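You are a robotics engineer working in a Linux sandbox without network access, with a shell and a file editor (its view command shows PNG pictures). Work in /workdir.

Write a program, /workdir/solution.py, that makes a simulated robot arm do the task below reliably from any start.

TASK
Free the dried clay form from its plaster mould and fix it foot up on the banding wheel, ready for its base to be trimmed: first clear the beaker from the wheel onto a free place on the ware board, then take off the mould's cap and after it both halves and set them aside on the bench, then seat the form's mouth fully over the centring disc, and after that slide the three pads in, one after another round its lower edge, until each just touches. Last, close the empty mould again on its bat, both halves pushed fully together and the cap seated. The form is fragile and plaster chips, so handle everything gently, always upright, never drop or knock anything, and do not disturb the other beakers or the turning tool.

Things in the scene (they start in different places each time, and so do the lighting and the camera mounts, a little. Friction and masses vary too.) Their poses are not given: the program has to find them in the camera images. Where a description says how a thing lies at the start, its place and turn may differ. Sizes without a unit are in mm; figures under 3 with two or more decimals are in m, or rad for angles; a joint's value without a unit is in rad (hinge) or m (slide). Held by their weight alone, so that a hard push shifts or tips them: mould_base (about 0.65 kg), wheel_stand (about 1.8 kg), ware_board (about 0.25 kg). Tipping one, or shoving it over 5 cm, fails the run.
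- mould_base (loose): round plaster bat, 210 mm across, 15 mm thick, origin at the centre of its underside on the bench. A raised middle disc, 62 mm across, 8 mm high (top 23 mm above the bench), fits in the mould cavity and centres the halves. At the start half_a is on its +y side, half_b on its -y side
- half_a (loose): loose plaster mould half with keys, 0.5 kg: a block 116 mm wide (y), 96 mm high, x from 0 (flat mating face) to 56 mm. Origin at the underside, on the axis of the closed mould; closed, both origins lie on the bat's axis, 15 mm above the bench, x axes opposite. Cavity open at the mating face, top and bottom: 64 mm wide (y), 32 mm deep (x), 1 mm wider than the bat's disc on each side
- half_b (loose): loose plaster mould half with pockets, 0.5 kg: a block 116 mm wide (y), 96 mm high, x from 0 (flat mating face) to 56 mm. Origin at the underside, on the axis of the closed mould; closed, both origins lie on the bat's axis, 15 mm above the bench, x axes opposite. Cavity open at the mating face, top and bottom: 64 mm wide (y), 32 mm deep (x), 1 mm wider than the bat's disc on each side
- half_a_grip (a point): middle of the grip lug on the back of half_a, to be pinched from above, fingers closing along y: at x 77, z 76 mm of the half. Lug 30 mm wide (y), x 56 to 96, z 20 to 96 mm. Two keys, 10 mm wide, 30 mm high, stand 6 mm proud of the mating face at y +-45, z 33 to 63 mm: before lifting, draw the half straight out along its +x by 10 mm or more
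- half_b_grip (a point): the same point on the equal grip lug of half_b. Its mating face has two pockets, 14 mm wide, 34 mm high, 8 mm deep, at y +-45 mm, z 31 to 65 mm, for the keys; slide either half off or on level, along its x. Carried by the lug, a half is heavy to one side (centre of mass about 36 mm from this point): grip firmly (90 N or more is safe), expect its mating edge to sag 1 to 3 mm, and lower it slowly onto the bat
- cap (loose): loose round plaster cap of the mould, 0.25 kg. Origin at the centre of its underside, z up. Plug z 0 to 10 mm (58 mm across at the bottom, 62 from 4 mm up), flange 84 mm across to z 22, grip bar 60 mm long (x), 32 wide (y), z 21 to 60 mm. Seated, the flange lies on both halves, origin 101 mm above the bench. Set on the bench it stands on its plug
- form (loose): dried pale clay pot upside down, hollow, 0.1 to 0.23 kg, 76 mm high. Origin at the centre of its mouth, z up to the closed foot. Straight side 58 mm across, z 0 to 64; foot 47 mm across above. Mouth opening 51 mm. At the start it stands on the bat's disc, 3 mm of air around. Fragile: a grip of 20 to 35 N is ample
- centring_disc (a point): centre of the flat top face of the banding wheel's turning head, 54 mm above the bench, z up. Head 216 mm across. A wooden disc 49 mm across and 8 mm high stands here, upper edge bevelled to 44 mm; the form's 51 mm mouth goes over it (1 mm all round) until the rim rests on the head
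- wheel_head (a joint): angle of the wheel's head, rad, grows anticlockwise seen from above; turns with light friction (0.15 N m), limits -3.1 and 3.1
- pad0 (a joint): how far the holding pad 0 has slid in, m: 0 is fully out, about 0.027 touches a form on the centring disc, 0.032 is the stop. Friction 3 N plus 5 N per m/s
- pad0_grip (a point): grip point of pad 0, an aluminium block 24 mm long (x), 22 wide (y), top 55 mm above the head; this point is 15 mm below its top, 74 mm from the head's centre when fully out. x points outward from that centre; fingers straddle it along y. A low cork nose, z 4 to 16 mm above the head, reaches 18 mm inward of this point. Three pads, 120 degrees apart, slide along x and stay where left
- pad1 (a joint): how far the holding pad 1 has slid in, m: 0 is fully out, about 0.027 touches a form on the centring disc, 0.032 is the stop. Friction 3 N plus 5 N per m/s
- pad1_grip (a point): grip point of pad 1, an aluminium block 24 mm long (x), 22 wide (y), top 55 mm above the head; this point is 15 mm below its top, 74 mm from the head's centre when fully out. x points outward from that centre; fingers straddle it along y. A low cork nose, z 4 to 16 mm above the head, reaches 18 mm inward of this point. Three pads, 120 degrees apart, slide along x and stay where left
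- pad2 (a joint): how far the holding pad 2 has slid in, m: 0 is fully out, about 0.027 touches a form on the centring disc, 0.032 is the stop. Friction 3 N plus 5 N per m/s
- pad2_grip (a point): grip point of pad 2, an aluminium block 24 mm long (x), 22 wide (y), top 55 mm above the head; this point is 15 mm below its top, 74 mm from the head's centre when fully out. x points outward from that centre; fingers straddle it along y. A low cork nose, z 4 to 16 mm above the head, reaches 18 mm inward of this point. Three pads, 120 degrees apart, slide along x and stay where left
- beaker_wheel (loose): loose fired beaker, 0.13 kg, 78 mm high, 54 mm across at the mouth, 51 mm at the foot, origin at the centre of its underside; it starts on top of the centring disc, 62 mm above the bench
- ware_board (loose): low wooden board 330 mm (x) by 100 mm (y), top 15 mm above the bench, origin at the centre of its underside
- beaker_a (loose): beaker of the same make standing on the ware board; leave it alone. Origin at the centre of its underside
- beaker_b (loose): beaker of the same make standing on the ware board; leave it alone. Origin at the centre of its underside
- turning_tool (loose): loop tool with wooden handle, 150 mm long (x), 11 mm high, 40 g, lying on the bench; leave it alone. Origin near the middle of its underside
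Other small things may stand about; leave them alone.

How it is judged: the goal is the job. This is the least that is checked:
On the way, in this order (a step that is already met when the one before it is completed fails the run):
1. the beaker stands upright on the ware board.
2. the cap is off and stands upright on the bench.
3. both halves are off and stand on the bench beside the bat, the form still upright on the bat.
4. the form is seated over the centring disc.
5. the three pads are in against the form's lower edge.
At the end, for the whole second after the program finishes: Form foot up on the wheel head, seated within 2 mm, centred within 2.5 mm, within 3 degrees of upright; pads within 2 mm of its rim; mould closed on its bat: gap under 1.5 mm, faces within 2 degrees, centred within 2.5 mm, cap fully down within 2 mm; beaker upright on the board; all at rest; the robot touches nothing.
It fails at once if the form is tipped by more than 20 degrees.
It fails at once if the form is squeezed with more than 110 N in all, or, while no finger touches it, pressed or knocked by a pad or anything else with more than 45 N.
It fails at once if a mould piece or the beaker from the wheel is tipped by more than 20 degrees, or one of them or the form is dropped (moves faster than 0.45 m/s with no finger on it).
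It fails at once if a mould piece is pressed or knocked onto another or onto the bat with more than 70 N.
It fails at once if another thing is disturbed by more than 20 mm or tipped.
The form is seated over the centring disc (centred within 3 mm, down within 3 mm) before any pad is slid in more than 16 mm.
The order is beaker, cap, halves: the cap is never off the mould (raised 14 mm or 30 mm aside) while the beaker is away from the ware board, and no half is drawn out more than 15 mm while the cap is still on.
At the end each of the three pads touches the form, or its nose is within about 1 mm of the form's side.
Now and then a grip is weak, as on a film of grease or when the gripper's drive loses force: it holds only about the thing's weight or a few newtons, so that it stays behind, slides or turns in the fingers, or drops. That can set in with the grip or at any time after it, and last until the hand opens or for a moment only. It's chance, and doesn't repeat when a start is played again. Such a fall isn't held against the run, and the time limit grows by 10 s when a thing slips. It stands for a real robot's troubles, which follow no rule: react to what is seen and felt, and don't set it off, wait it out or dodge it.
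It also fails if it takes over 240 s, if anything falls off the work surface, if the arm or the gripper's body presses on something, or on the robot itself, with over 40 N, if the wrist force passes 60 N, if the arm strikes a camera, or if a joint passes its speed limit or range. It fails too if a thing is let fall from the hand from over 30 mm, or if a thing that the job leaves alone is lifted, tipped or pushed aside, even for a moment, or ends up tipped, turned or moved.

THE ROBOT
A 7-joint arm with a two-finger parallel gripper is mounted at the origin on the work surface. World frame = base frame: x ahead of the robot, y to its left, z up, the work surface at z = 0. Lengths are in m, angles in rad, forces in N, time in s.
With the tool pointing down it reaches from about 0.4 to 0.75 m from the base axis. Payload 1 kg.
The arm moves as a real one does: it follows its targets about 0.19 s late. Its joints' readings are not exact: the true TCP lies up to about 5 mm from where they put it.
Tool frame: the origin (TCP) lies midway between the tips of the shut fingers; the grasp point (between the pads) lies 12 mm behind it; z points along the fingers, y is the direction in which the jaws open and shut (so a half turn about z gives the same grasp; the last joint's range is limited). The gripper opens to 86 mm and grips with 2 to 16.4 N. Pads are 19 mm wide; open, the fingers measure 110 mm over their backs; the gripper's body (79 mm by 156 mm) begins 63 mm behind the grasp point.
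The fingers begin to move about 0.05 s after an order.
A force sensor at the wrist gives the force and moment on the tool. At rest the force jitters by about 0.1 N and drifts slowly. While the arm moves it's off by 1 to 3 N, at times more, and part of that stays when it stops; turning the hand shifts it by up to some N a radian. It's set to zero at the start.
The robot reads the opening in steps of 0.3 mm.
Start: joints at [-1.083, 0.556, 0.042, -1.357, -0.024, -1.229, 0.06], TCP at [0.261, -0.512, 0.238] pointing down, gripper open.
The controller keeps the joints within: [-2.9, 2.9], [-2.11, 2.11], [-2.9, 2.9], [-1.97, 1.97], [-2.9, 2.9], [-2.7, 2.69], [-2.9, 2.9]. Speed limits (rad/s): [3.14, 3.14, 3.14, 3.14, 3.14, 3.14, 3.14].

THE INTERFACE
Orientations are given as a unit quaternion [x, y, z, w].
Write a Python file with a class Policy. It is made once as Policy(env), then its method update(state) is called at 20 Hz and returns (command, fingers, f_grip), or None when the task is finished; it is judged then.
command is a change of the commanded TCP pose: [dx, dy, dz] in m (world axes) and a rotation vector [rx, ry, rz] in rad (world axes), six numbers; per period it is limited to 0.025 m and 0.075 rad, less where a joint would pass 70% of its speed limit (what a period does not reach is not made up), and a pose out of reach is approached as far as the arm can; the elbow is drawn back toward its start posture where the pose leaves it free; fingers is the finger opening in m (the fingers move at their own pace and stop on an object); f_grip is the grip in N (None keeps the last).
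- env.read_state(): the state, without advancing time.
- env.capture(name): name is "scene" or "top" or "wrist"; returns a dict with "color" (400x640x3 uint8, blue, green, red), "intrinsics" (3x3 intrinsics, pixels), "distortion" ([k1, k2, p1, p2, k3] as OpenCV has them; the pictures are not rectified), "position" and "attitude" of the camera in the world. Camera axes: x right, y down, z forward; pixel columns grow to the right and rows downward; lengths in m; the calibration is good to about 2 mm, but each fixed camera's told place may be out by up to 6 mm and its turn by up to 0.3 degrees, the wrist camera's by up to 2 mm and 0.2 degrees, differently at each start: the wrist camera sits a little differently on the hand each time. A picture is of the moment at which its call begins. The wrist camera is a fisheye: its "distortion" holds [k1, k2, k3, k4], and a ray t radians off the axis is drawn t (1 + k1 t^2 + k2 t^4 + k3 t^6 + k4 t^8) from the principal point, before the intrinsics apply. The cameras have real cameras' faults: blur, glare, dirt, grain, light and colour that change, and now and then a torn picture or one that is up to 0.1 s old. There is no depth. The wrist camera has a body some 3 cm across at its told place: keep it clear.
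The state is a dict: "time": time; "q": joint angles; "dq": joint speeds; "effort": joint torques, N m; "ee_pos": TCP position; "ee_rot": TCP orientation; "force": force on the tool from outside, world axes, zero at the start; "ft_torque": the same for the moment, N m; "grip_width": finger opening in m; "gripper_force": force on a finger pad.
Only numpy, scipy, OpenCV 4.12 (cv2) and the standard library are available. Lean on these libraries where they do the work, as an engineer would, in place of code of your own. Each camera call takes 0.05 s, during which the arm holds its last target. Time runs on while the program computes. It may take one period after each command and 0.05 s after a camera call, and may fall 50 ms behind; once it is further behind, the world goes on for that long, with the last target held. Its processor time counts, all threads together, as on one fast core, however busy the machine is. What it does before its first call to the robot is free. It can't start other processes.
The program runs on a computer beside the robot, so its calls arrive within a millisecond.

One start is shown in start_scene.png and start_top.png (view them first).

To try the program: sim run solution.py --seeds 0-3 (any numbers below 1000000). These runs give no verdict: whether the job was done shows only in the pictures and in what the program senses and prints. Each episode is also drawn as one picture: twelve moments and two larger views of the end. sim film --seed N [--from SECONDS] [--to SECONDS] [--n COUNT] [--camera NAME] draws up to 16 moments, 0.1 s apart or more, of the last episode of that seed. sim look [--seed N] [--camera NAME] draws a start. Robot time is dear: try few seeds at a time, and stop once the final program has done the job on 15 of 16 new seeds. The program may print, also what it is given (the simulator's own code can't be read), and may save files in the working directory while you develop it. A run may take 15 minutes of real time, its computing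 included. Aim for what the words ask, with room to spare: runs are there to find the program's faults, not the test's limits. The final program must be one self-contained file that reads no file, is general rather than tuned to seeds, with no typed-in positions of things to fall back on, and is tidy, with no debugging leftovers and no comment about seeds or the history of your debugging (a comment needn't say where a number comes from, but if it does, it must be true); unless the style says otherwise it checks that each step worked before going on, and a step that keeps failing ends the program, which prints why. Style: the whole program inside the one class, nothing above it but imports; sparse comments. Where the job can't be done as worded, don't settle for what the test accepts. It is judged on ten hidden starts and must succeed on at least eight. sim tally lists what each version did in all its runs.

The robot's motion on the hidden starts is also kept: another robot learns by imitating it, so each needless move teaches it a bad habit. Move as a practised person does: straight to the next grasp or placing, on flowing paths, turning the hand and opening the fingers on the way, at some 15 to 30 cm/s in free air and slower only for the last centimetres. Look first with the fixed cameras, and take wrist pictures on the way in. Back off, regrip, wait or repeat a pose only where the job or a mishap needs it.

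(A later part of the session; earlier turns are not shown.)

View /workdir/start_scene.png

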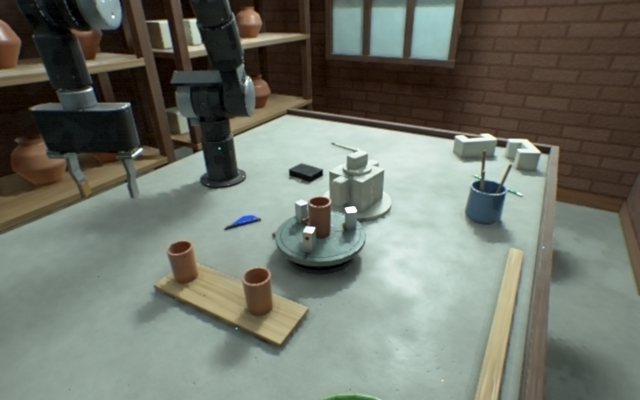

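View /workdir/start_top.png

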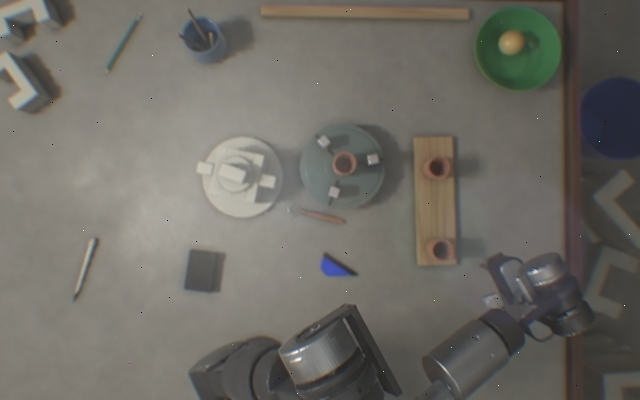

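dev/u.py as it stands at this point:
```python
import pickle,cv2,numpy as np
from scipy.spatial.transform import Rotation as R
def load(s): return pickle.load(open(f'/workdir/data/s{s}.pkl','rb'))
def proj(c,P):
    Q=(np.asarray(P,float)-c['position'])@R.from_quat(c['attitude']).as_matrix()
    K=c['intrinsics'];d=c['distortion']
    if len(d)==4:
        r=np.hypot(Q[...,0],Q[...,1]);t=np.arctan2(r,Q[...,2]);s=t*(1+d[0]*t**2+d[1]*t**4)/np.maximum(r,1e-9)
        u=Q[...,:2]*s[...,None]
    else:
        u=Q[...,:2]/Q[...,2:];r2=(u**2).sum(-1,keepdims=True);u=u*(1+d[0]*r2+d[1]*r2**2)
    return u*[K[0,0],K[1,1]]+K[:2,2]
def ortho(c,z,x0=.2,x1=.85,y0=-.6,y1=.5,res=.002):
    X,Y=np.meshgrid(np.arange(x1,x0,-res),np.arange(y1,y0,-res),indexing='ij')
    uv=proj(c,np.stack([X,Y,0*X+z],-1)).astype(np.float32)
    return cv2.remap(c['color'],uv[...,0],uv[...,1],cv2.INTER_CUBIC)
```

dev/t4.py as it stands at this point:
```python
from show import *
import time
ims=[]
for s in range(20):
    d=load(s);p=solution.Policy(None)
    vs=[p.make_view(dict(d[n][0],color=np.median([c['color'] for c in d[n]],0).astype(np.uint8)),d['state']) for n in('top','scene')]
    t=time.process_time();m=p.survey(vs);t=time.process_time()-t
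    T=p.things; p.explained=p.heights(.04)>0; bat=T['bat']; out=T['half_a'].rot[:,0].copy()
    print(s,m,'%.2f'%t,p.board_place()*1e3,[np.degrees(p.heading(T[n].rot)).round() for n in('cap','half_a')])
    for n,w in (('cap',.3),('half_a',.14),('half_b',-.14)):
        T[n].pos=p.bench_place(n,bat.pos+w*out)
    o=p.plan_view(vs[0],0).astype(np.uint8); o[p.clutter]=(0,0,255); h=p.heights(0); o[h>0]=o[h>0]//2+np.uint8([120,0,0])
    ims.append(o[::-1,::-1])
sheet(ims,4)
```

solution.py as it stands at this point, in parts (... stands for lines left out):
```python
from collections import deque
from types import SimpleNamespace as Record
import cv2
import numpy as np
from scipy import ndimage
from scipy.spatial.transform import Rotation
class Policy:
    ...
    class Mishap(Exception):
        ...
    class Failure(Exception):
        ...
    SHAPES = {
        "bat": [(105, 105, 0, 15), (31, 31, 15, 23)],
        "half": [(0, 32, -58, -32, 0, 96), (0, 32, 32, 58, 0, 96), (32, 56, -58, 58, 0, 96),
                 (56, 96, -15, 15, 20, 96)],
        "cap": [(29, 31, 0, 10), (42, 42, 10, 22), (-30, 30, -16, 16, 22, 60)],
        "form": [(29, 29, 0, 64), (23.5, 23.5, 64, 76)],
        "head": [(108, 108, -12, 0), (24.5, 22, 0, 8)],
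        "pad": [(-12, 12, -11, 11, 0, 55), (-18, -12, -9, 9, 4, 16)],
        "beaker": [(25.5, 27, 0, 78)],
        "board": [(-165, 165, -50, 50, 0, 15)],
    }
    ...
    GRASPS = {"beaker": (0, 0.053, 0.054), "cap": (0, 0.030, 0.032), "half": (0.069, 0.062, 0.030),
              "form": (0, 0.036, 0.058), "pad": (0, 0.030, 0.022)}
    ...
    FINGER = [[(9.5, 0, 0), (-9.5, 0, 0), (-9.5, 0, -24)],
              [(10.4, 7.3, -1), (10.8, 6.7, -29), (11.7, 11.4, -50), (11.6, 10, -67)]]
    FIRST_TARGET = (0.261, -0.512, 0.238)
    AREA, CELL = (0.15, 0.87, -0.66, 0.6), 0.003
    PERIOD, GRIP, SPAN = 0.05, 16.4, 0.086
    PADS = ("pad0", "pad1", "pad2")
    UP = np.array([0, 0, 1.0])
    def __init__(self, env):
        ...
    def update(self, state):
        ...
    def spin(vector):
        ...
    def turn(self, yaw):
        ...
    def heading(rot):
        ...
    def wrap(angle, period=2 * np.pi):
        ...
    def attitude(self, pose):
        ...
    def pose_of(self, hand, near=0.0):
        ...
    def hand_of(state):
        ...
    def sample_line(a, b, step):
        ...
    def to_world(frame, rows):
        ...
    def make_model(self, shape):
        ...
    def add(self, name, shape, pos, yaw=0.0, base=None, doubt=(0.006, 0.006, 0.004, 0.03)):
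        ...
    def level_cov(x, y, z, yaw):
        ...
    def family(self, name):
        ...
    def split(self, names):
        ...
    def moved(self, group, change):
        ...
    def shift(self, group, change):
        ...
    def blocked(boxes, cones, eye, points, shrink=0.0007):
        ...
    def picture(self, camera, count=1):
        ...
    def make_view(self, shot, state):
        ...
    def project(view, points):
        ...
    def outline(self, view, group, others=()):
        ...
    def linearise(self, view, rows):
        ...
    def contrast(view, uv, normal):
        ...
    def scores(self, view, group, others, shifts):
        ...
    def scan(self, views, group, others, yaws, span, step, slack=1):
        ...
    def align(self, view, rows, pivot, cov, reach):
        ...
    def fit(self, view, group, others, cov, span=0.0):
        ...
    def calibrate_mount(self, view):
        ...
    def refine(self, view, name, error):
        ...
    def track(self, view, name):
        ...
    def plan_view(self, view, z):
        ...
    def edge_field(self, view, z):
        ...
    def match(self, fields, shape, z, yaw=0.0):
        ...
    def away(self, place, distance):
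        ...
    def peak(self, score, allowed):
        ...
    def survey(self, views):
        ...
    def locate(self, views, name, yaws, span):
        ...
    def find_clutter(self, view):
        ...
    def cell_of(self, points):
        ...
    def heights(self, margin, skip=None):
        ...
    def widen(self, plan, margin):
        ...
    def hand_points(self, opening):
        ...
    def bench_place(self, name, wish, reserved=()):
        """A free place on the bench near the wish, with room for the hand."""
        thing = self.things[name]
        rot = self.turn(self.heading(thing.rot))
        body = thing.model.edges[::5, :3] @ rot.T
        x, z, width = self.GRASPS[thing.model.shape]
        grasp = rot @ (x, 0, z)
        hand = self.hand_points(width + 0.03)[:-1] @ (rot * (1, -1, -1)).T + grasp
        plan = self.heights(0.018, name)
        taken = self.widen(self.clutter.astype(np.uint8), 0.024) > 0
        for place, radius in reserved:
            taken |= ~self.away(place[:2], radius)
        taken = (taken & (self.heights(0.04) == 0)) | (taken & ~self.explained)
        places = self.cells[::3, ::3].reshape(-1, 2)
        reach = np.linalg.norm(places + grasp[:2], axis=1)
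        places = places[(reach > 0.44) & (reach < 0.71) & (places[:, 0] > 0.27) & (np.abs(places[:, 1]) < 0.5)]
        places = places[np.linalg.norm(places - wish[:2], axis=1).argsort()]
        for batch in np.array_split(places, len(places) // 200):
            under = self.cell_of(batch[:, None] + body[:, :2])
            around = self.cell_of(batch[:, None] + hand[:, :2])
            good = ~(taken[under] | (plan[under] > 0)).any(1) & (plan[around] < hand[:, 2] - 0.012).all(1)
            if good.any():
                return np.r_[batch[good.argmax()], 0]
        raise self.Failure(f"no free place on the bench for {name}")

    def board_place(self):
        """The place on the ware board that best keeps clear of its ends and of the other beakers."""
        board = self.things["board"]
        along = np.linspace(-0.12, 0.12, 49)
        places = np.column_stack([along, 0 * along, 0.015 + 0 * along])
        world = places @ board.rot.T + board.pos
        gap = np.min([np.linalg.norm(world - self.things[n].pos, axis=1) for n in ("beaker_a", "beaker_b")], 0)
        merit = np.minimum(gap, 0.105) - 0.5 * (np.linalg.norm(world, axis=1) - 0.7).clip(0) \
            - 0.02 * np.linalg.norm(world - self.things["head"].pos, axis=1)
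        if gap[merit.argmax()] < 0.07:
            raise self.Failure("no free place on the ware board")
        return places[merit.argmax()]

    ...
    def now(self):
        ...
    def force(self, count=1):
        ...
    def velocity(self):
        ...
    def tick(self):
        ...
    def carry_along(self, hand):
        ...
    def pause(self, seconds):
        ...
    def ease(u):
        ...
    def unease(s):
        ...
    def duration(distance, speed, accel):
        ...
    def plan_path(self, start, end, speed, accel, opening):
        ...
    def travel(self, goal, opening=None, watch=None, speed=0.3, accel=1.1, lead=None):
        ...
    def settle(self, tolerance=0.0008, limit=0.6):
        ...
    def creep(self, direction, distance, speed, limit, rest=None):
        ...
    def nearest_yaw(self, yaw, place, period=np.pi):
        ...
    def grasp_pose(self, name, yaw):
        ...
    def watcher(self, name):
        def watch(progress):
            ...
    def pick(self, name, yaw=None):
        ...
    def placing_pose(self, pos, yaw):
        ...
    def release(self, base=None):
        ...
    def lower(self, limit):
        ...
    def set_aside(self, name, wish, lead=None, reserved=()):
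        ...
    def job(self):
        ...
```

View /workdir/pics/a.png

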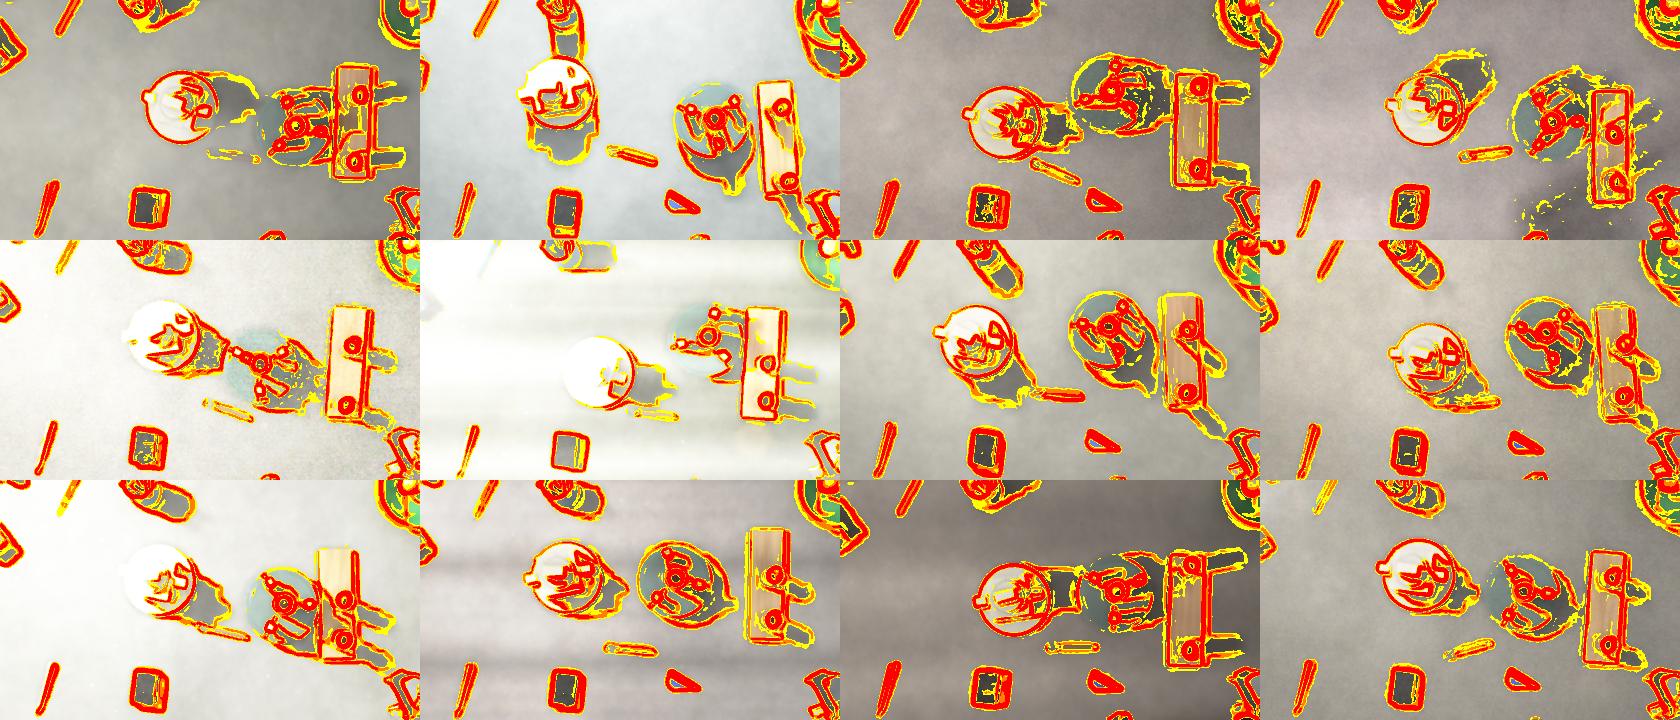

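```bash
cd /workdir/dev; cat > kin.py <<'E'
from u import *
from scipy.optimize import least_squares
import itertools
log,_=pickle.load(open('../data/ex1.pkl','rb'))
Q=np.array([l['q'] for l in log]);P=np.array([l['ee_pos'] for l in log]);Rm=R.from_quat([l['ee_rot'] for l in log])
def frames(Q,sg):
    r=R.identity(len(Q));out=[]
    for i,a in enumerate('zyzyzyz'):
        r=r*R.from_euler(a,sg[i]*Q[:,i]);out.append(r)
    return out
best=min((np.std((frames(Q[::10],sg)[-1].inv()*Rm[::10]).as_matrix(),0).sum(),sg) for sg in itertools.product((1,-1),repeat=7))
print(best); sg=best[1]; F=frames(Q,sg); off=(F[-1].inv()*Rm)[0]; print(off.as_matrix().round(3))
def A(F): return np.concatenate([np.tile(np.eye(3)[:,2:],(len(F[0]),1,1))]+[F[i].as_matrix()[:,:,[0,2]] for i in (1,2,3,5)],2)
x,res,*_=np.linalg.lstsq(A(F).reshape(-1,9),P.ravel(),rcond=1e-4);print(x.round(4),np.abs(A(F)@x-P).max())
for z in (.03,.07,.12,.2):
  ok=[]
  for r in np.arange(.3,.95,.01):
    def f(q):
        Fq=frames(np.array([[0,q[0],0,q[1],0,q[2],0]]),sg); p=(A(Fq)@x)[0]
        return [p[0]-r,p[2]-z,(Fq[-1]*off).as_matrix()[0,0,2]]
    s=least_squares(f,[.55,-1.35,-1.2],bounds=([-2.11,-1.97,-2.7],[2.11,0,2.69]))
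    if s.cost<1e-8: ok.append((round(r,2),round(s.x[1],2)))
  print(z,ok[0],ok[-6:])
E
python3 kin.py
```

```text
(np.float64(8.139248269344701e-16), (1, 1, 1, -1, 1, -1, 1))
[[-1.  0. -0.]
 [-0. -1.  0.]
 [-0.  0.  1.]]
[ 0.9267  0.1867  0.0729 -0.1129  0.0729 -0.0453  0.3542 -0.0834  0.6937] 0.029639305685929707
0.03 (np.float64(0.46), np.float64(-1.92)) [(np.float64(0.51), np.float64(-1.53)), (np.float64(0.52), np.float64(-1.44)), (np.float64(0.53), np.float64(-1.33)), (np.float64(0.54), np.float64(-1.21)), (np.float64(0.55), np.float64(-1.05)), (np.float64(0.56), np.float64(-0.81))]
0.07 (np.float64(0.48), np.float64(-1.91)) [(np.float64(0.52), np.float64(-1.6)), (np.float64(0.53), np.float64(-1.5)), (np.float64(0.54), np.float64(-1.4)), (np.float64(0.55), np.float64(-1.28)), (np.float64(0.56), np.float64(-1.15)), (np.float64(0.57), np.float64(-0.96))]
0.12 (np.float64(0.49), np.float64(-1.96)) [(np.float64(0.54), np.float64(-1.55)), (np.float64(0.55), np.float64(-1.45)), (np.float64(0.56), np.float64(-1.34)), (np.float64(0.57), np.float64(-1.21)), (np.float64(0.58), np.float64(-1.04)), (np.float64(0.59), np.float64(-0.76))]
0.2 (np.float64(0.51), np.float64(-1.92)) [(np.float64(0.55), np.float64(-1.58)), (np.float64(0.56), np.float64(-1.48)), (np.float64(0.57), np.float64(-1.37)), (np.float64(0.58), np.float64(-1.24)), (np.float64(0.59), np.float64(-1.08)), (np.float64(0.6), np.float64(-0.82))]
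```

```bash
cd /workdir/dev; sed -i 's/def A(F): return.*/def A(F): return np.concatenate([np.tile(np.eye(3),(len(F[0]),1,1))]+[F[i].as_matrix() for i in range(7)],2)/; s/reshape(-1,9),P.ravel(),rcond=1e-4/reshape(-1,24),P.ravel(),rcond=1e-9/; s/print(x.round(4),/print(x.round(4).reshape(-1,3),/' kin.py; python3 kin.py | sed 's/np.float64//g'
```

```text
((8.139248269344701e-16), (1, 1, 1, -1, 1, -1, 1))
[[-1.  0. -0.]
 [-0. -1.  0.]
 [-0.  0.  1.]]
[[-0.      0.      0.1411]
 [-0.      0.0471  0.1411]
 [ 0.      0.0471  0.2266]
 [-0.     -0.0363  0.2266]
 [ 0.     -0.0363  0.1759]
 [ 0.     -0.023   0.1759]
 [-0.     -0.0229  0.1546]
 [-0.      0.      0.1546]] 1.3322676295501878e-15
0.03 ((0.45), (-1.97)) [((0.75), (-0.73)), ((0.76), (-0.66)), ((0.77), (-0.58)), ((0.78), (-0.48)), ((0.79), (-0.36)), ((0.8), (-0.17))]
0.07 ((0.45), (-1.95)) [((0.74), (-0.77)), ((0.75), (-0.71)), ((0.76), (-0.63)), ((0.77), (-0.54)), ((0.78), (-0.44)), ((0.79), (-0.3))]
0.12 ((0.43), (-1.97)) [((0.74), (-0.72)), ((0.75), (-0.64)), ((0.76), (-0.56)), ((0.77), (-0.46)), ((0.78), (-0.34)), ((0.79), (-0.12))]
0.2 ((0.4), (-1.95)) [((0.72), (-0.71)), ((0.73), (-0.64)), ((0.74), (-0.56)), ((0.75), (-0.47)), ((0.76), (-0.35)), ((0.77), (-0.15))]
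```

```bash
cd /workdir; python3 - <<'E'
s=open('solution.py').read()
a=s.index("        along = np.linspace(-0.12, 0.12, 49)");b=s.index("        return places[merit.argmax()]")
s=s[:a]+'''        places = np.mgrid[-0.125:0.126:0.005, -0.012:0.013:0.004, 0.015:0.016].reshape(3, -1).T
        world = places @ board.rot.T + board.pos
        gap = np.min([np.linalg.norm(world - self.things[n].pos, axis=1)
                      for n in ("beaker_a", "beaker_b")], 0)
        reach = np.hypot(*world[:, :2].T)
        gap[(reach > 0.778) | (reach < 0.46)] = 0
        merit = (np.minimum(gap, 0.1) - 0.3 * (reach - 0.74).clip(0) - 40 * places[:, 1] ** 2
                 - 0.02 * np.linalg.norm(world - self.things["head"].pos, axis=1))
        if gap[merit.argmax()] < 0.062:
            raise self.Failure("no free place on the ware board")
'''+s[b:]
s=s.replace("(reach > 0.44) & (reach < 0.71)","(reach > 0.475) & (reach < 0.73)")
open('solution.py','w').write(s)
E
cd dev; python3 - <<'E'
s=open('t4.py').read()
s=s.replace("p.board_place()*1e3,[np.degrees(p.heading(T[n].rot)).round() for n in('cap','half_a')])","p.board_place()*1e3,[int(np.degrees(p.heading(T[n].rot))) for n in('cap','half_a')],'r wheel,bat,place',np.array([np.hypot(*q[:2]) for q in (T['head'].pos,bat.pos,w)])*1e3,'gap',min(np.linalg.norm(w-T[n].pos) for n in ('beaker_a','beaker_b')).round(3))").replace("    print(s,m","    w=T['board'].pos+T['board'].rot@p.board_place(); T['beaker'].pos=w\n    print(s,m")
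open('t4.py','w').write(s)
E
OPENBLAS_NUM_THREADS=1 python3 t4.py
```

View /workdir/pics/a.png

```text
0 [] 1.22 [-25.0   0.0  15.0] [75, 75] r wheel,bat,place [554.5 547.1 658.2] gap 0.093
1 [] 1.21 [-25.0   0.0  15.0] [90, 102] r wheel,bat,place [577.8 616.5 646.6] gap 0.102
2 [] 1.25 [-10.0   0.0  15.0] [59, 78] r wheel,bat,place [614.7 508.8 668.2] gap 0.102
3 [] 1.10 [-5.0  0.0 15.0] [82, 92] r wheel,bat,place [592.2 498.8 632.2] gap 0.104
4 [] 1.14 [15.0  0.0 15.0] [82, 78] r wheel,bat,place [619.1 529.7 645.9] gap 0.103
5 [] 1.16 [-30.0   0.0  15.0] [59, 83] r wheel,bat,place [551.1 554.6 639.6] gap 0.078
6 [] 1.01 [-125.0    0.0   15.0] [82, 86] r wheel,bat,place [560.8 546.3 712.3] gap 0.089
7 [] 1.24 [-125.0    0.0   15.0] [105, 82] r wheel,bat,place [564.4 567.9 703.3] gap 0.095
8 [] 1.36 [-25.0   0.0  15.0] [105, 98] r wheel,bat,place [570.2 514.9 669.2] gap 0.102
9 [] 1.07 [-45.0   0.0  15.0] [105, 97] r wheel,bat,place [517.3 585.8 629.7] gap 0.084
10 [] 0.93 [-10.0   0.0  15.0] [97, 79] r wheel,bat,place [576.1 606.3 607.8] gap 0.1
11 [] 1.13 [100.0   0.0  15.0] [82, 76] r wheel,bat,place [620.5 475.8 738.8] gap 0.102
12 [] 1.23 [-40.0   0.0  15.0] [67, 80] r wheel,bat,place [627.0 594.4 660.0] gap 0.087
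13 [] 1.25 [-15.0   0.0  15.0] [82, 83] r wheel,bat,place [554.6 592.2 638.6] gap 0.094
14 [] 1.18 [90.0  8.0 15.0] [90, 100] r wheel,bat,place [584.9 595.8 776.3] gap 0.078
15 [] 1.19 [-35.0   0.0  15.0] [105, 76] r wheel,bat,place [602.9 617.3 604.3] gap 0.088
16 [] 1.20 [125.0   4.0  15.0] [75, 85] r wheel,bat,place [626.3 520.3 777.5] gap 0.084
17 [] 1.07 [15.0  0.0 15.0] [75, 86] r wheel,bat,place [555.3 529.3 607.1] gap 0.097
18 [] 0.88 [-110.0    0.0   15.0] [82, 78] r wheel,bat,place [548.8 580.6 731.3] gap 0.103
19 [] 0.86 [-110.0   -4.0   15.0] [97, 77] r wheel,bat,place [574.5 568.0 748.4] gap 0.1
```

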